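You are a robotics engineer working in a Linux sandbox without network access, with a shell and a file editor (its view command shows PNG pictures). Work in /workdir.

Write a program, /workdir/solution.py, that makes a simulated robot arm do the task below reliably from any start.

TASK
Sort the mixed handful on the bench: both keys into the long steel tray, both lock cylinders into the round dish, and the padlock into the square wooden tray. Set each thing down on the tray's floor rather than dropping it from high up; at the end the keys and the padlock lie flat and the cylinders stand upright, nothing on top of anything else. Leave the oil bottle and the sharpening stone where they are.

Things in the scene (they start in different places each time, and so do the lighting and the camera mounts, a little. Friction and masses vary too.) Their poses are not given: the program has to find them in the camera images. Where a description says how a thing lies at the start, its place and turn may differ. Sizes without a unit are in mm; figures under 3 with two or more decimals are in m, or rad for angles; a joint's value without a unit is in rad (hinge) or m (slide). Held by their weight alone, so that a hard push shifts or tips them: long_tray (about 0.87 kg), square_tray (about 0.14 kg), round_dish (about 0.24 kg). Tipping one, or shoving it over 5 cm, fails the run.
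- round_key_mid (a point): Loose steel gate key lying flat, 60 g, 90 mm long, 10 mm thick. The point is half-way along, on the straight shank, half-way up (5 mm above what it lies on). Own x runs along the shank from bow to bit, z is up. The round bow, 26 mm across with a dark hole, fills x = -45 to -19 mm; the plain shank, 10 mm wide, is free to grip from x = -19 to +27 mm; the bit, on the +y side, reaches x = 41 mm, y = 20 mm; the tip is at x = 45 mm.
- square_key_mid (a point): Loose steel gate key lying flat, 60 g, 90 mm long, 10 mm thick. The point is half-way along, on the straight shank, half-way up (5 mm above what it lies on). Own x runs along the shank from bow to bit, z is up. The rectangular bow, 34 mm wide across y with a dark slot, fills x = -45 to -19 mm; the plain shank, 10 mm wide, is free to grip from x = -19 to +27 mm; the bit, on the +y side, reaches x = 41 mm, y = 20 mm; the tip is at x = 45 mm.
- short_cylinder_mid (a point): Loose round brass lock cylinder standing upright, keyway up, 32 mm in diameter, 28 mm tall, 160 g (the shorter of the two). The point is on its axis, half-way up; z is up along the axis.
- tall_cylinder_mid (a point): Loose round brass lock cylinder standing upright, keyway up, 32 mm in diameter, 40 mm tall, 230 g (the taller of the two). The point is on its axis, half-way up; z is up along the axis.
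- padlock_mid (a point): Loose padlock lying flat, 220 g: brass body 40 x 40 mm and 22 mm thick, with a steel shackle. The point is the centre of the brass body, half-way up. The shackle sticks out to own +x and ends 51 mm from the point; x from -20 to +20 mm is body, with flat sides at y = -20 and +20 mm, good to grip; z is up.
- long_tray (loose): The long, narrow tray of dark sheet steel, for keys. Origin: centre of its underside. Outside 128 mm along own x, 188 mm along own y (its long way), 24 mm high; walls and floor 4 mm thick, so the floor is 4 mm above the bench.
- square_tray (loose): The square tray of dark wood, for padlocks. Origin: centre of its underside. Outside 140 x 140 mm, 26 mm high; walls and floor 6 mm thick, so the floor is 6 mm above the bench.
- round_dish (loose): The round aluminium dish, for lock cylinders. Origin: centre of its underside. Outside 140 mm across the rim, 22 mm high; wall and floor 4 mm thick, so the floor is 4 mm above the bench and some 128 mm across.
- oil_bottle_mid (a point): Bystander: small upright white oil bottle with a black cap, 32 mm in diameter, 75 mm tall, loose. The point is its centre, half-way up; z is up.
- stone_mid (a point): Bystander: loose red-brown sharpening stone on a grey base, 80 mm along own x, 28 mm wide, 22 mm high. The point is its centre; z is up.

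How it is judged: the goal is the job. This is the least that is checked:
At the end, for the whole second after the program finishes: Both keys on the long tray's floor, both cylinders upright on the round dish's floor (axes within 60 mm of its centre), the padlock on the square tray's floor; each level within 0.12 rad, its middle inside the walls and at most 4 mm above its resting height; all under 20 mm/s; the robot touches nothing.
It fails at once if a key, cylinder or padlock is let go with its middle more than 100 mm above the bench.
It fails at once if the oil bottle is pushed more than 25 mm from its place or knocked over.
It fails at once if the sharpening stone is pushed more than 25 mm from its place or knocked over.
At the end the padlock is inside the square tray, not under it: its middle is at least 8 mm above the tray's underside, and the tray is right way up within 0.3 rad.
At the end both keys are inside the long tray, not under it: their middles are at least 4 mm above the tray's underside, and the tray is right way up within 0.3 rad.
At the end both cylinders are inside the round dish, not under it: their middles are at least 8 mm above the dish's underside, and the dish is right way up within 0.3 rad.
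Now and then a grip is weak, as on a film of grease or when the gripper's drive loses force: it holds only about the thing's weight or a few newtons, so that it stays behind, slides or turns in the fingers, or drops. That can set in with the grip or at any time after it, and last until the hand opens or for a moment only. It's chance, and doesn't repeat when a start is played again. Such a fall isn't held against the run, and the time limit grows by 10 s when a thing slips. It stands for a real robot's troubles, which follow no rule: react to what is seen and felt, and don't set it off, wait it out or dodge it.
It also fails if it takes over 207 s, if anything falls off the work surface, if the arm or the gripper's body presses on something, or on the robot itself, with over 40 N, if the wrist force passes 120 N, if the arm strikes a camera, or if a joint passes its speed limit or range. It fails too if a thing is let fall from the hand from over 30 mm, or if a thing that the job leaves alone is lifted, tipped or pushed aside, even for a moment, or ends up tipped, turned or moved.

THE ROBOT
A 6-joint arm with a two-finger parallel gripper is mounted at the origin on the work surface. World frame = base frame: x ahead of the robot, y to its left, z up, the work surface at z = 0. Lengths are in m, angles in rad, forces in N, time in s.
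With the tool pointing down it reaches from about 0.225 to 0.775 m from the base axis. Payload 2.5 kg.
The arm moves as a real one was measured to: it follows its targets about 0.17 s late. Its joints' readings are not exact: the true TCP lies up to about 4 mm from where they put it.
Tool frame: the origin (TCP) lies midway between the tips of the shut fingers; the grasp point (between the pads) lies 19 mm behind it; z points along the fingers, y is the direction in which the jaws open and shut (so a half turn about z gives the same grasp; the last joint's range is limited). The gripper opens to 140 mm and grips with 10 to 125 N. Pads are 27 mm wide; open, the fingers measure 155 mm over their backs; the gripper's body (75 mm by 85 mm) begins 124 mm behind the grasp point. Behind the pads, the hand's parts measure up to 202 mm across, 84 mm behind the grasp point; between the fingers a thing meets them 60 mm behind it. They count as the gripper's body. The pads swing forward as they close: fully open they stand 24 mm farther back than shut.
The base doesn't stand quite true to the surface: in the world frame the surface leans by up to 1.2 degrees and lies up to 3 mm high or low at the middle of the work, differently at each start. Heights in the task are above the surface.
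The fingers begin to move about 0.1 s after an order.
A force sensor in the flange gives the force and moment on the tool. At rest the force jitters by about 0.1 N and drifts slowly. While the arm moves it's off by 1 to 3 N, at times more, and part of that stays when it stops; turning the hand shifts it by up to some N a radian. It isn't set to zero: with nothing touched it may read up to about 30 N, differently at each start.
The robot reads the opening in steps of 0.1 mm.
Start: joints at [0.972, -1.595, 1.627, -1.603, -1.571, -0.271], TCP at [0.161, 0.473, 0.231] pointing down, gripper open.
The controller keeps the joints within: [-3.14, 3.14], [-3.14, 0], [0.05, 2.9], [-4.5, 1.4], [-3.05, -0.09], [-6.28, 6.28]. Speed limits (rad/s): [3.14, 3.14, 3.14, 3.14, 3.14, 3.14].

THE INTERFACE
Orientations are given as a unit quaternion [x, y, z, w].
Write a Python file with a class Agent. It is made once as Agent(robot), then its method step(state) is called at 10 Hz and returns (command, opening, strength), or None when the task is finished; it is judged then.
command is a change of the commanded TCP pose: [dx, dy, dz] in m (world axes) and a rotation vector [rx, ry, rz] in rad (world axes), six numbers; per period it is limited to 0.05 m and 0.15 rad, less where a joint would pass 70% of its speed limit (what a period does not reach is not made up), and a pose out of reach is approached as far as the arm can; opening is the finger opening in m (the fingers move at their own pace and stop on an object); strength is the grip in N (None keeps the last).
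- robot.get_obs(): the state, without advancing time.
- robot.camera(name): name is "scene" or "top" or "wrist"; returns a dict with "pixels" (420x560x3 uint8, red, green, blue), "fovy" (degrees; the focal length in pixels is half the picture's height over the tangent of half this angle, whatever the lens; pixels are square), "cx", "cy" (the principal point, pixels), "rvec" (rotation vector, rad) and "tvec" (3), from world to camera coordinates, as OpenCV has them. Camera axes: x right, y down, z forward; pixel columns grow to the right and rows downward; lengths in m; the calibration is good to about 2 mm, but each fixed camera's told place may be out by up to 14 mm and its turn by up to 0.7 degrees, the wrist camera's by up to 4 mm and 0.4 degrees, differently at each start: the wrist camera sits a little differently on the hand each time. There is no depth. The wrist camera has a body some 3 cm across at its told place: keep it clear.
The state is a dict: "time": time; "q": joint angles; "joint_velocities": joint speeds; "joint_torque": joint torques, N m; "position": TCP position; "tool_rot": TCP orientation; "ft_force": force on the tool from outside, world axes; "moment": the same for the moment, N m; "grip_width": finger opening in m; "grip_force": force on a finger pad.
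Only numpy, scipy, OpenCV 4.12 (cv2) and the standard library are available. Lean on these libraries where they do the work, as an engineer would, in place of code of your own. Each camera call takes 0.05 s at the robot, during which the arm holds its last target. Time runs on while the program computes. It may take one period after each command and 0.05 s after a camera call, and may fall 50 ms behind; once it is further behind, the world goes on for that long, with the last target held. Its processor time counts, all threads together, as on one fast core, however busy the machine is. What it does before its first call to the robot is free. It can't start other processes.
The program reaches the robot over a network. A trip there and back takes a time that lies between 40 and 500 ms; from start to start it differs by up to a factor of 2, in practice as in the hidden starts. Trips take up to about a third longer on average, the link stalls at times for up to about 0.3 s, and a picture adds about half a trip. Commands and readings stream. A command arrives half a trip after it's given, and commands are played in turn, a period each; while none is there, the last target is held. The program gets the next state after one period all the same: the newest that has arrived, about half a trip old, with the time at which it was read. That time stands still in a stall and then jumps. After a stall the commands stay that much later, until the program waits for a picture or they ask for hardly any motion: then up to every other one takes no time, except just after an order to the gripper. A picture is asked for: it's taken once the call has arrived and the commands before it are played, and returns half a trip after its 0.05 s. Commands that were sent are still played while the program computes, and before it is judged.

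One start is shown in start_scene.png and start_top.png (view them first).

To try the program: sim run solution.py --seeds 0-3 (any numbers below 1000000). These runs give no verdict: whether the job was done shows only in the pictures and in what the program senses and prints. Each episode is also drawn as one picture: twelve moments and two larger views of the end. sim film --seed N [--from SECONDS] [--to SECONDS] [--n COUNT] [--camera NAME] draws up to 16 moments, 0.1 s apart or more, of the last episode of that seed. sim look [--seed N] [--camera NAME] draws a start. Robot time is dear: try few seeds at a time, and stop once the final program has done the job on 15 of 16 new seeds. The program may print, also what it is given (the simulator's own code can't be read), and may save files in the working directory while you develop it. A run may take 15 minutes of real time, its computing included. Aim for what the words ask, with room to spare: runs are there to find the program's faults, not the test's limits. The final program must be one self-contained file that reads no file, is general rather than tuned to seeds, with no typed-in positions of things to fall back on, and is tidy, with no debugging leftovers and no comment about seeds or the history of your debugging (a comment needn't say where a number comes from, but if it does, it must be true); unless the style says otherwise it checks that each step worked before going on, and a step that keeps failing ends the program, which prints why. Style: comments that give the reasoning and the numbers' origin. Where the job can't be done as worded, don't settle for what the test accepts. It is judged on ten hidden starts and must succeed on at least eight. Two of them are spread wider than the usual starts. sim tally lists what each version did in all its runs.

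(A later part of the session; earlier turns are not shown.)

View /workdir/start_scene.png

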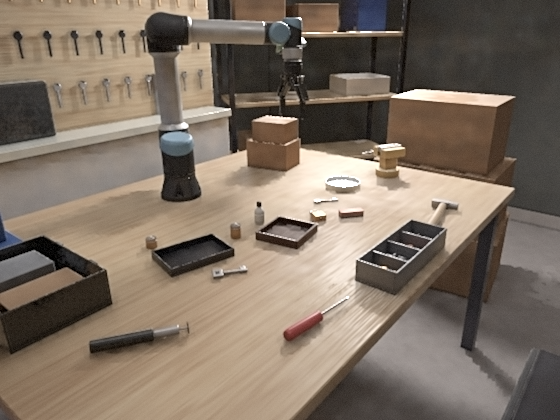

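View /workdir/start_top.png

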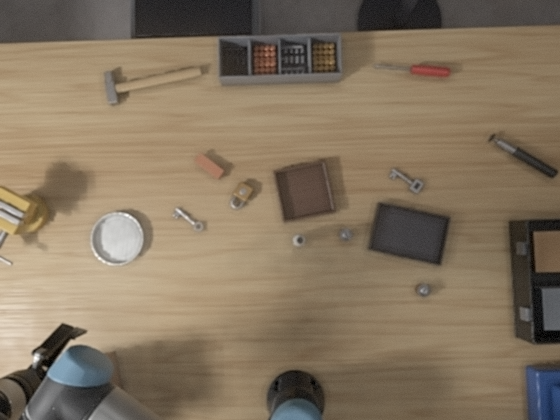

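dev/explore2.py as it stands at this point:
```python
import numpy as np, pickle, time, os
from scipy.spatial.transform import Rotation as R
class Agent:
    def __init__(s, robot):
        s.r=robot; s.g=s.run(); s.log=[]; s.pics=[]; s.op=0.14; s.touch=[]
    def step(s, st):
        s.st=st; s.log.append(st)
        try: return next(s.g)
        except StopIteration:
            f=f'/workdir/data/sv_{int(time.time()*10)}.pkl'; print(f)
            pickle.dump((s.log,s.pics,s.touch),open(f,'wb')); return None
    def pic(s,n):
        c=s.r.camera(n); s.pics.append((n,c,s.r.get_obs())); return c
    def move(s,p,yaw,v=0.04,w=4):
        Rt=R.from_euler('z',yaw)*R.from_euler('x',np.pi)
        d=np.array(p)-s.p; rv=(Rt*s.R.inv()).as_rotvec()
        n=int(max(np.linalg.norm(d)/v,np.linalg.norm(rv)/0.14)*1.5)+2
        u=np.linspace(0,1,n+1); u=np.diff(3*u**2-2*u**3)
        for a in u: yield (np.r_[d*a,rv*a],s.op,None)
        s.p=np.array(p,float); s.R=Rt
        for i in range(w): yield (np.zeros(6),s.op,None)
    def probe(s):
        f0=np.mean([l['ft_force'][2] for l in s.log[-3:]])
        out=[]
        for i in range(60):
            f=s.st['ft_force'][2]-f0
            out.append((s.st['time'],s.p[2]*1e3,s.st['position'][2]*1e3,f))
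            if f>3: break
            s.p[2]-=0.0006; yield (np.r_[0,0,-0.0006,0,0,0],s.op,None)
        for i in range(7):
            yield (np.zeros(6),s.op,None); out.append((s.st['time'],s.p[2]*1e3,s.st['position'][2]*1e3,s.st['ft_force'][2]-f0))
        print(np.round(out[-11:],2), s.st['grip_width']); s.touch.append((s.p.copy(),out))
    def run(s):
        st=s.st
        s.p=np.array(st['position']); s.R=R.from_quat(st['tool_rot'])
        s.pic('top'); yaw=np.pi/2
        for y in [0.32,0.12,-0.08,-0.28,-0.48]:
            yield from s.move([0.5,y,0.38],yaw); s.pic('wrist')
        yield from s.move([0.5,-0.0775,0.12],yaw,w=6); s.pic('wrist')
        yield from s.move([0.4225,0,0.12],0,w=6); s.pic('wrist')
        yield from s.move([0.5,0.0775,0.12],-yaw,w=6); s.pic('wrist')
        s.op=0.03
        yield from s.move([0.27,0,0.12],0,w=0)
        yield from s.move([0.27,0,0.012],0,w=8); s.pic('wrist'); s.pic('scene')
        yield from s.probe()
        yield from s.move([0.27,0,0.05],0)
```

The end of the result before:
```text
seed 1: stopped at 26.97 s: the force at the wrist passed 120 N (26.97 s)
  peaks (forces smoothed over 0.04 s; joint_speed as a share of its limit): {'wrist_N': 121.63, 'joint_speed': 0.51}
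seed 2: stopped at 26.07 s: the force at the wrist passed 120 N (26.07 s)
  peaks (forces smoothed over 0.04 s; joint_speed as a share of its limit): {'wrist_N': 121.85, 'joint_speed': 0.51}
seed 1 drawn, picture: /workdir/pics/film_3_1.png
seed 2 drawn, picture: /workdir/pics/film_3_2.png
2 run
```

```bash
cd /workdir; sim film --seed 1 --from 23.5 --to 27 --n 8 --camera scene
```

View /workdir/pics/film_3_1.png

```text
picture: /workdir/pics/part_0_1.png
```

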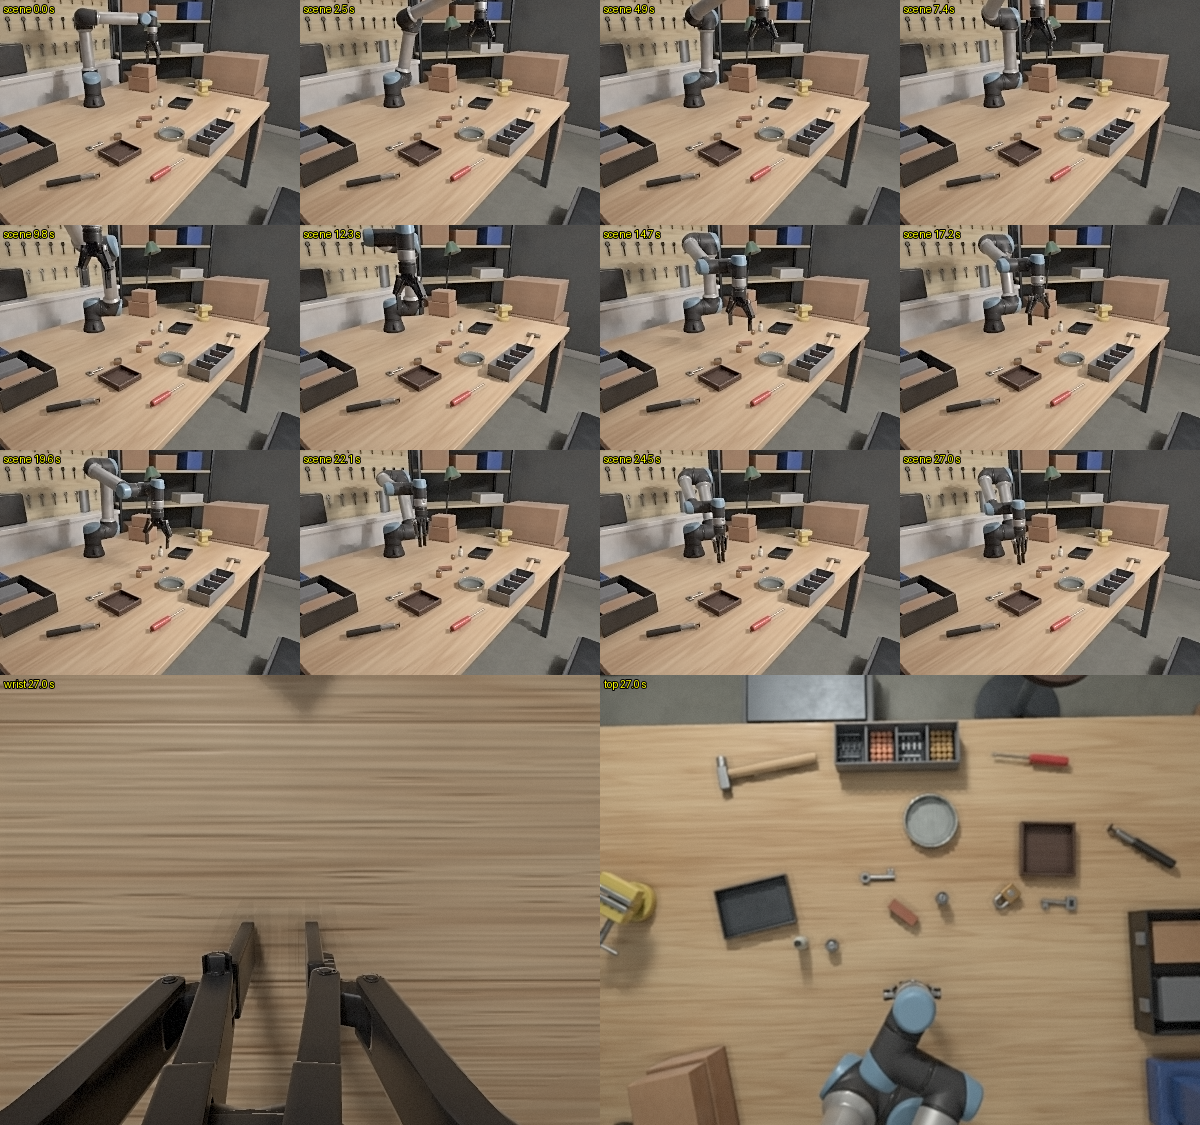

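```bash
cd /workdir; python3 - <<'E'
s=open('dev/explore2.py').read()
s=s.replace("range(60)","range(160)").replace("0.0006","0.00015")
s=s.replace("        yield from s.probe()","        s.f=f'/workdir/data/sv_{int(time.time()*10)}.pkl'; pickle.dump((s.log,s.pics,s.touch),open(s.f,'wb'))\n        yield from s.probe()")
s=s.replace("f=f'/workdir/data/sv_{int(time.time()*10)}.pkl'; print(f)","f=s.f; print(f)")
s=s.replace("out[-11:]","out[-13:]").replace("import numpy as np,","import numpy as np; np.set_printoptions(suppress=True)\nimport")
open('dev/explore2.py','w').write(s)
E
sim run dev/explore2.py --seeds 1-2
```

```text
seed 1: ran (34.44 s)
  peaks (forces smoothed over 0.04 s; joint_speed as a share of its limit): {'wrist_N': 48.94, 'joint_speed': 0.51}
  printed:
    [[30.85  2.4   3.33 -0.2 ]
     [30.95  2.25  3.18 -0.48]
     [31.05  2.1   3.03 -0.72]
     [31.12  1.95  2.91 -0.44]
     [31.22  1.8   2.77  0.81]
     [31.35  1.65  2.66  6.83]
     [31.43  1.65  2.61 11.61]
     [31.52  1.65  2.57 17.07]
     [31.64  1.65  2.52 24.82]
     [31.76  1.65  2.47 32.66]
     [31.86  1.65  2.44 39.44]
     [31.96  1.65  2.42 43.27]
     [31.98  1.65  2.42 43.51]] 0.03003
    /workdir/data/sv_17992211131.pkl
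seed 2: ran (35.91 s)
  peaks (forces smoothed over 0.04 s; joint_speed as a share of its limit): {'wrist_N': 44.22, 'joint_speed': 0.51}
  printed:
    [[32.38 -2.4  -1.51 -0.37]
     [32.48 -2.55 -1.66  0.04]
     [32.57 -2.7  -1.8  -0.32]
     [32.7  -2.85 -2.   -0.1 ]
     [32.81 -3.   -2.16  0.12]
     [32.88 -3.15 -2.23  4.18]
     [32.97 -3.15 -2.27  9.35]
     [33.08 -3.15 -2.33 17.33]
     [33.2  -3.15 -2.38 25.03]
     [33.28 -3.15 -2.41 30.15]
     [33.35 -3.15 -2.44 34.91]
     [33.51 -3.15 -2.46 39.47]
     [33.59 -3.15 -2.47 39.72]] 0.03003
    /workdir/data/sv_17992211056.pkl
seed 1 drawn, picture: /workdir/pics/film_5_1.png
seed 2 drawn, picture: /workdir/pics/film_5_2.png
2 run
```

```bash
cd /workdir; python3 - <<'E'
s=open('dev/explore2.py').read()
i=s.index("        s.op=0.03")
s=s[:i]+"        s.f=f'/workdir/data/sv_{int(time.time()*10)}_{np.random.randint(1000)}.pkl'\n"
open('dev/explore3.py','w').write(s)
E
sim run dev/explore3.py --seeds 3-8; python3 -c "
import cv2,numpy as np,pickle,glob
F=sorted(glob.glob('data/sv*'));print(F)
rows=[]
for f in F:
    log,pics,t=pickle.load(open(f,'rb'))
    W=[c['pixels'][:,:,::-1] for n,c,st in pics if n=='wrist']
    rows.append(W)
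cv2.imwrite('m1.png',np.vstack([np.hstack(rows[1][0:3]),np.hstack(rows[1][3:6]),np.hstack(rows[1][6:9])]))
cv2.imwrite('m2.png',np.vstack([np.hstack([r[0],r[2],r[4]]) for r in rows[2:5]]))
cv2.imwrite('m3.png',np.vstack([np.hstack([r[1],r[3],r[5]]) for r in rows[5:8]]))
"
```

View /workdir/m1.png

View /workdir/m2.png

View /workdir/m3.png

```text
seed 3: ran (21.61 s)
  peaks (forces smoothed over 0.04 s; joint_speed as a share of its limit): {'wrist_N': 1.32, 'joint_speed': 0.45}
  printed:
    /workdir/data/sv_17992212042_654.pkl
seed 4: ran (20.21 s)
  peaks (forces smoothed over 0.04 s; joint_speed as a share of its limit): {'wrist_N': 1.32, 'joint_speed': 0.46}
  printed:
    /workdir/data/sv_17992212060_252.pkl
seed 5: ran (20.92 s)
  peaks (forces smoothed over 0.04 s; joint_speed as a share of its limit): {'wrist_N': 1.32, 'joint_speed': 0.46}
  printed:
    /workdir/data/sv_17992212032_740.pkl
seed 6: ran (20.46 s)
  peaks (forces smoothed over 0.04 s; joint_speed as a share of its limit): {'wrist_N': 1.78, 'joint_speed': 0.44}
  printed:
    /workdir/data/sv_17992212066_274.pkl
seed 7: ran (20.14 s)
  peaks (forces smoothed over 0.04 s; joint_speed as a share of its limit): {'wrist_N': 2.53, 'joint_speed': 0.46}
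  printed:
    /workdir/data/sv_17992212313_345.pkl
seed 8: ran (20.6 s)
  peaks (forces smoothed over 0.04 s; joint_speed as a share of its limit): {'wrist_N': 1.62, 'joint_speed': 0.46}
  printed:
    /workdir/data/sv_17992212375_141.pkl
seed 3 drawn, picture: /workdir/pics/film_11_3.png
seed 4 drawn, picture: /workdir/pics/film_11_4.png
seed 5 drawn, picture: /workdir/pics/film_11_5.png
seed 6 drawn, picture: /workdir/pics/film_11_6.png
seed 7 drawn, picture: /workdir/pics/film_11_7.png
seed 8 drawn, picture: /workdir/pics/film_11_8.png
6 run
['data/sv_17992211056.pkl', 'data/sv_17992211131.pkl', 'data/sv_17992212032_740.pkl', 'data/sv_17992212042_654.pkl', 'data/sv_17992212060_252.pkl', 'data/sv_17992212066_274.pkl', 'data/sv_17992212313_345.pkl', 'data/sv_17992212375_141.pkl']
```

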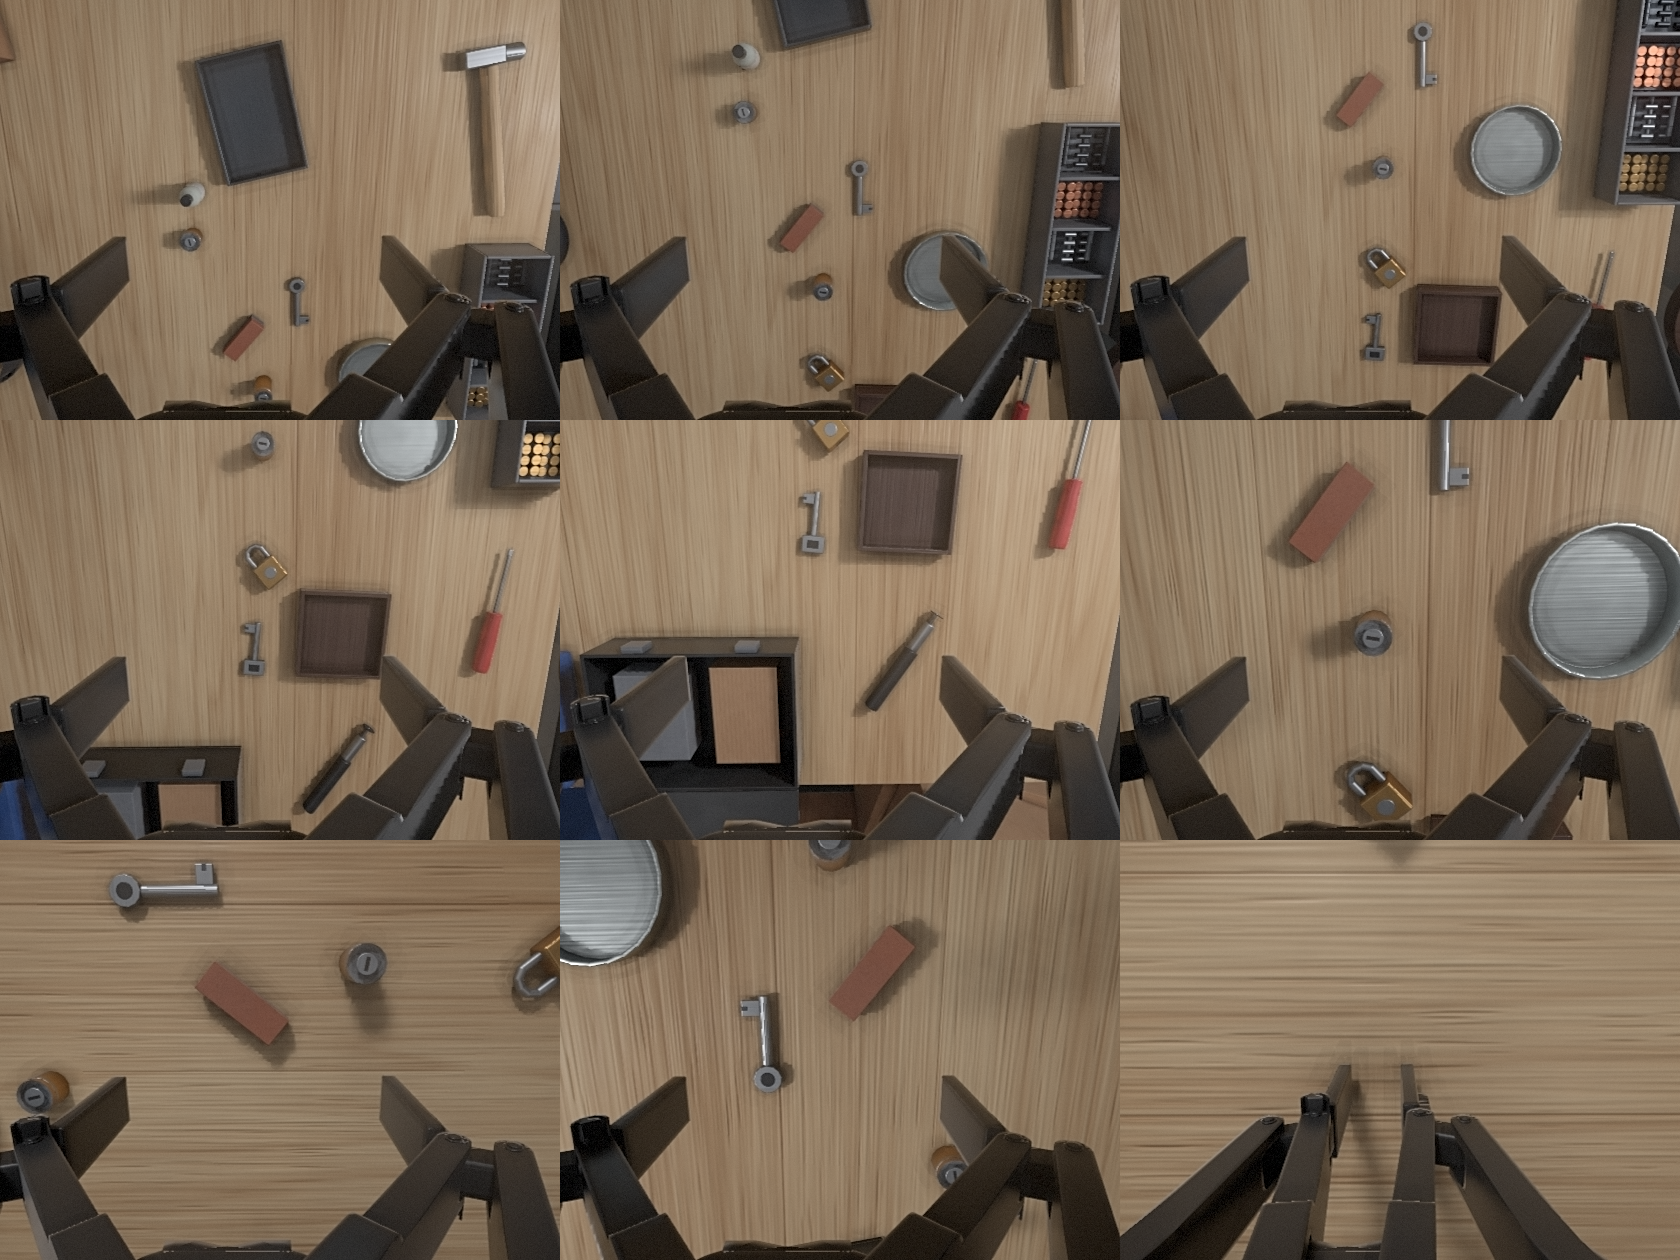

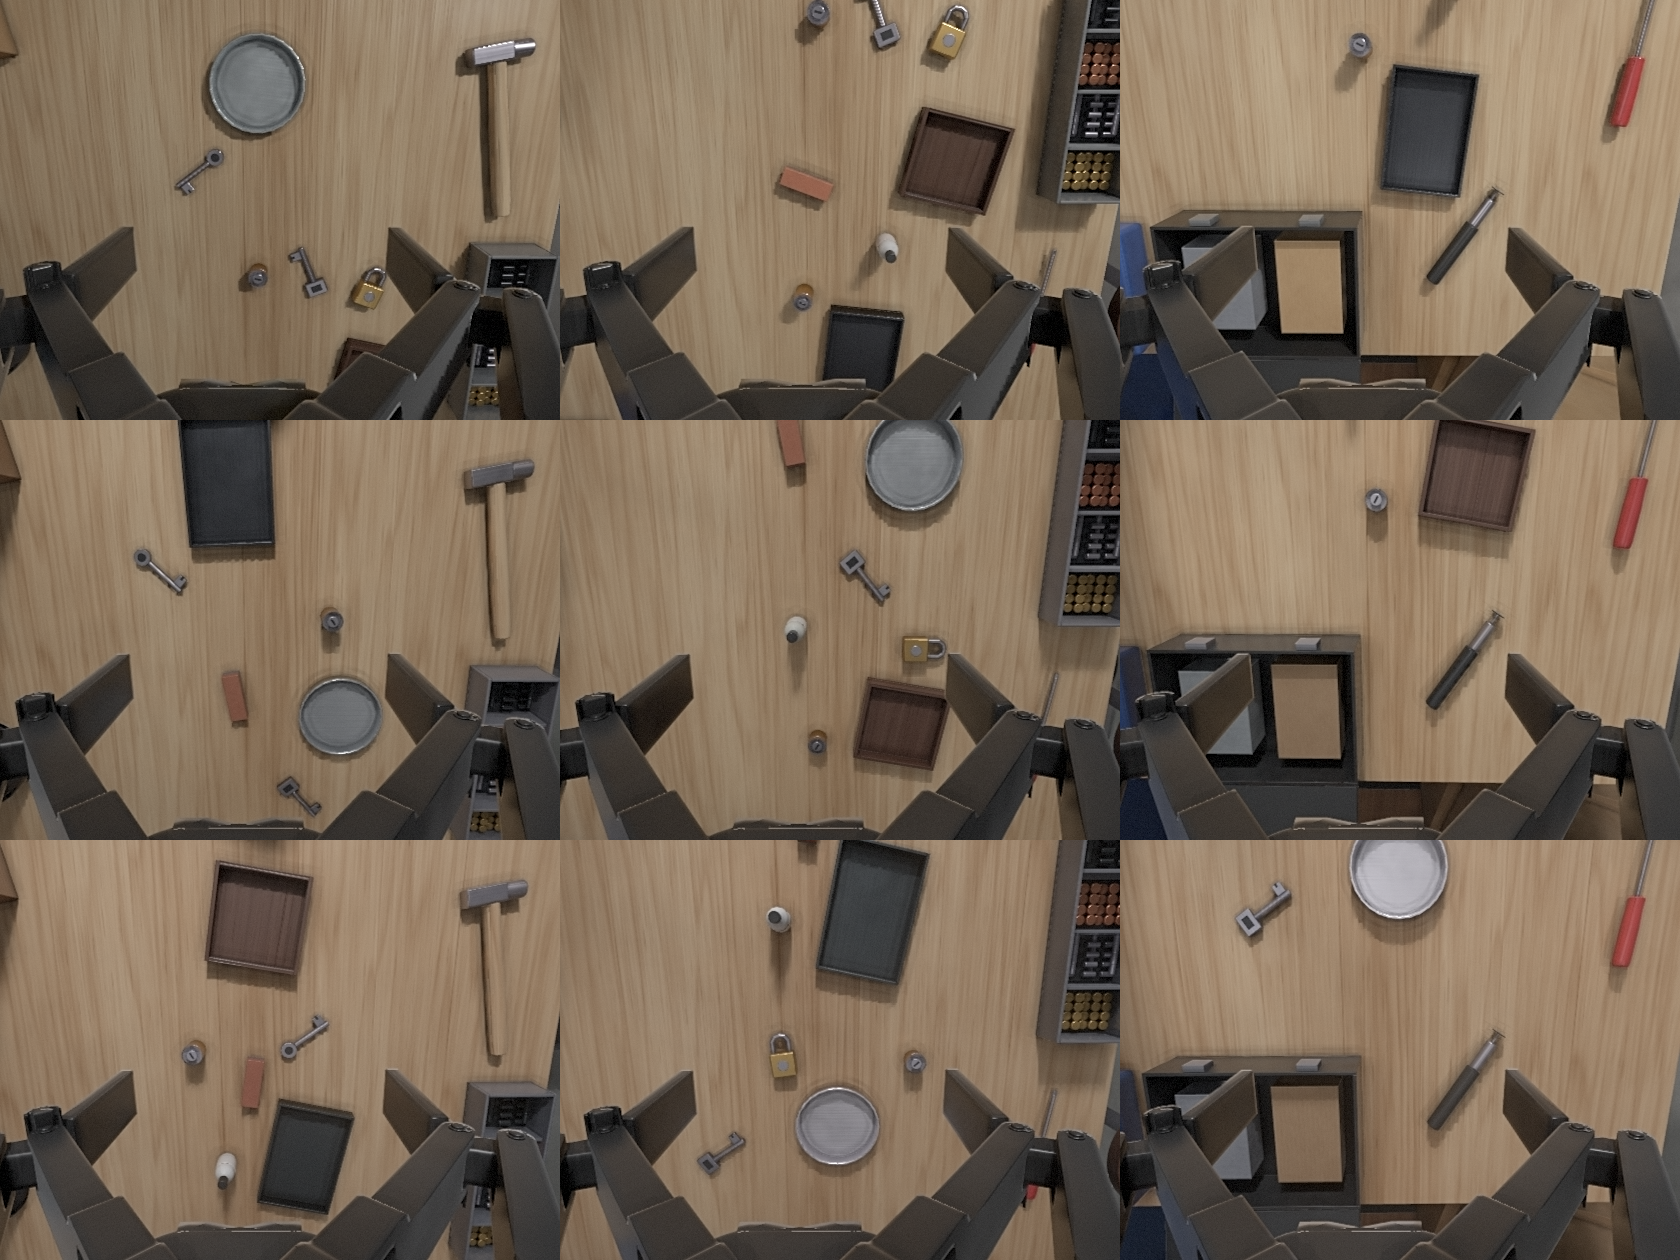

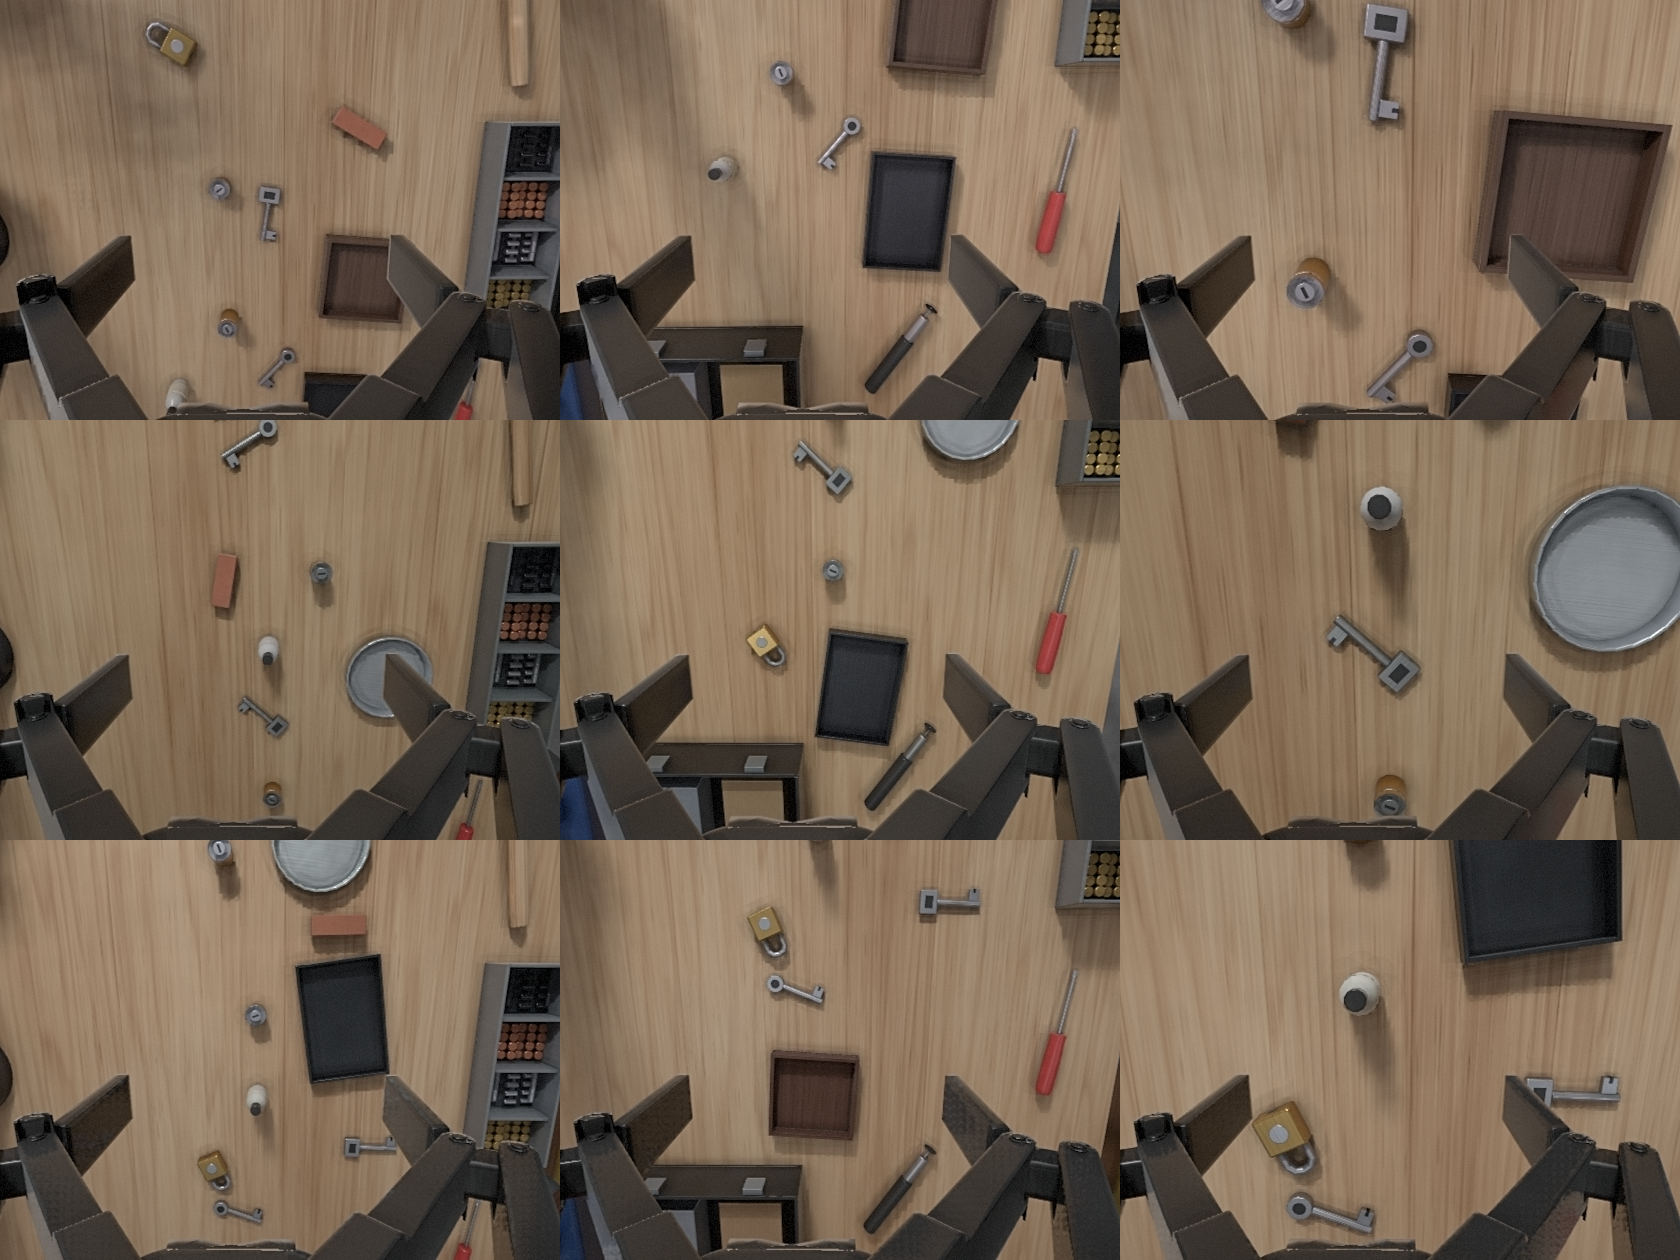

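```bash
cd /workdir; cat > dev/z.py <<'E'
import cv2,numpy as np,pickle,glob
from scipy.spatial.transform import Rotation as R
F=sorted(glob.glob('data/sv*'))
log,pics,t=pickle.load(open(glob.glob('data/ex*')[0],'rb'))
W=[c['pixels'] for n,c,st in pics if n=='wrist']
def crop(im,x,y,r=50): return cv2.resize(cv2.getRectSubPix(im,(2*r,2*r),(x,y)),(500,500),interpolation=cv2.INTER_CUBIC)[:,:,::-1]
def get(i): return [c['pixels'] for n,c,st in pickle.load(open(F[i],'rb'))[1] if n=='wrist']
A=[crop(W[6],295,85,65),crop(W[8],220,98,60),crop(W[7],232,163,40),crop(get(5)[5],265,65,65),crop(W[9],118,190),crop(W[10],130,260,40)]
cv2.imwrite('m1.png',np.vstack([np.hstack(A[:3]),np.hstack(A[3:])]))
rows=[]
for im in [get(1)[2],get(5)[3],get(4)[2]]:
    l=np.log(cv2.GaussianBlur(im.astype(np.float32),(0,0),0.7)+8)
    w=l[...,0]-l[...,2]; y=2*l[...,1]-l[...,0]-l[...,2]
    print(np.median(w[:200]),np.median(y[:200]))
    rows.append(np.hstack([im[:,:,::-1],cv2.applyColorMap(np.clip((w+.2)/1.4*255,0,255).astype(np.uint8),cv2.COLORMAP_TURBO),cv2.applyColorMap(np.clip((y-np.median(y[:200])+.4)/.8*255,0,255).astype(np.uint8),cv2.COLORMAP_TURBO)]))
cv2.imwrite('m2.png',np.vstack(rows))
E
python3 dev/z.py
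```

View /workdir/m1.png

View /workdir/m2.png

```text
Traceback (most recent call last):
  File "/workdir/dev/z.py", line 4, in <module>
    log,pics,t=pickle.load(open(glob.glob('data/ex*')[0],'rb'))
    ^^^^^^^^^^
ValueError: not enough values to unpack (expected 3, got 2)
```

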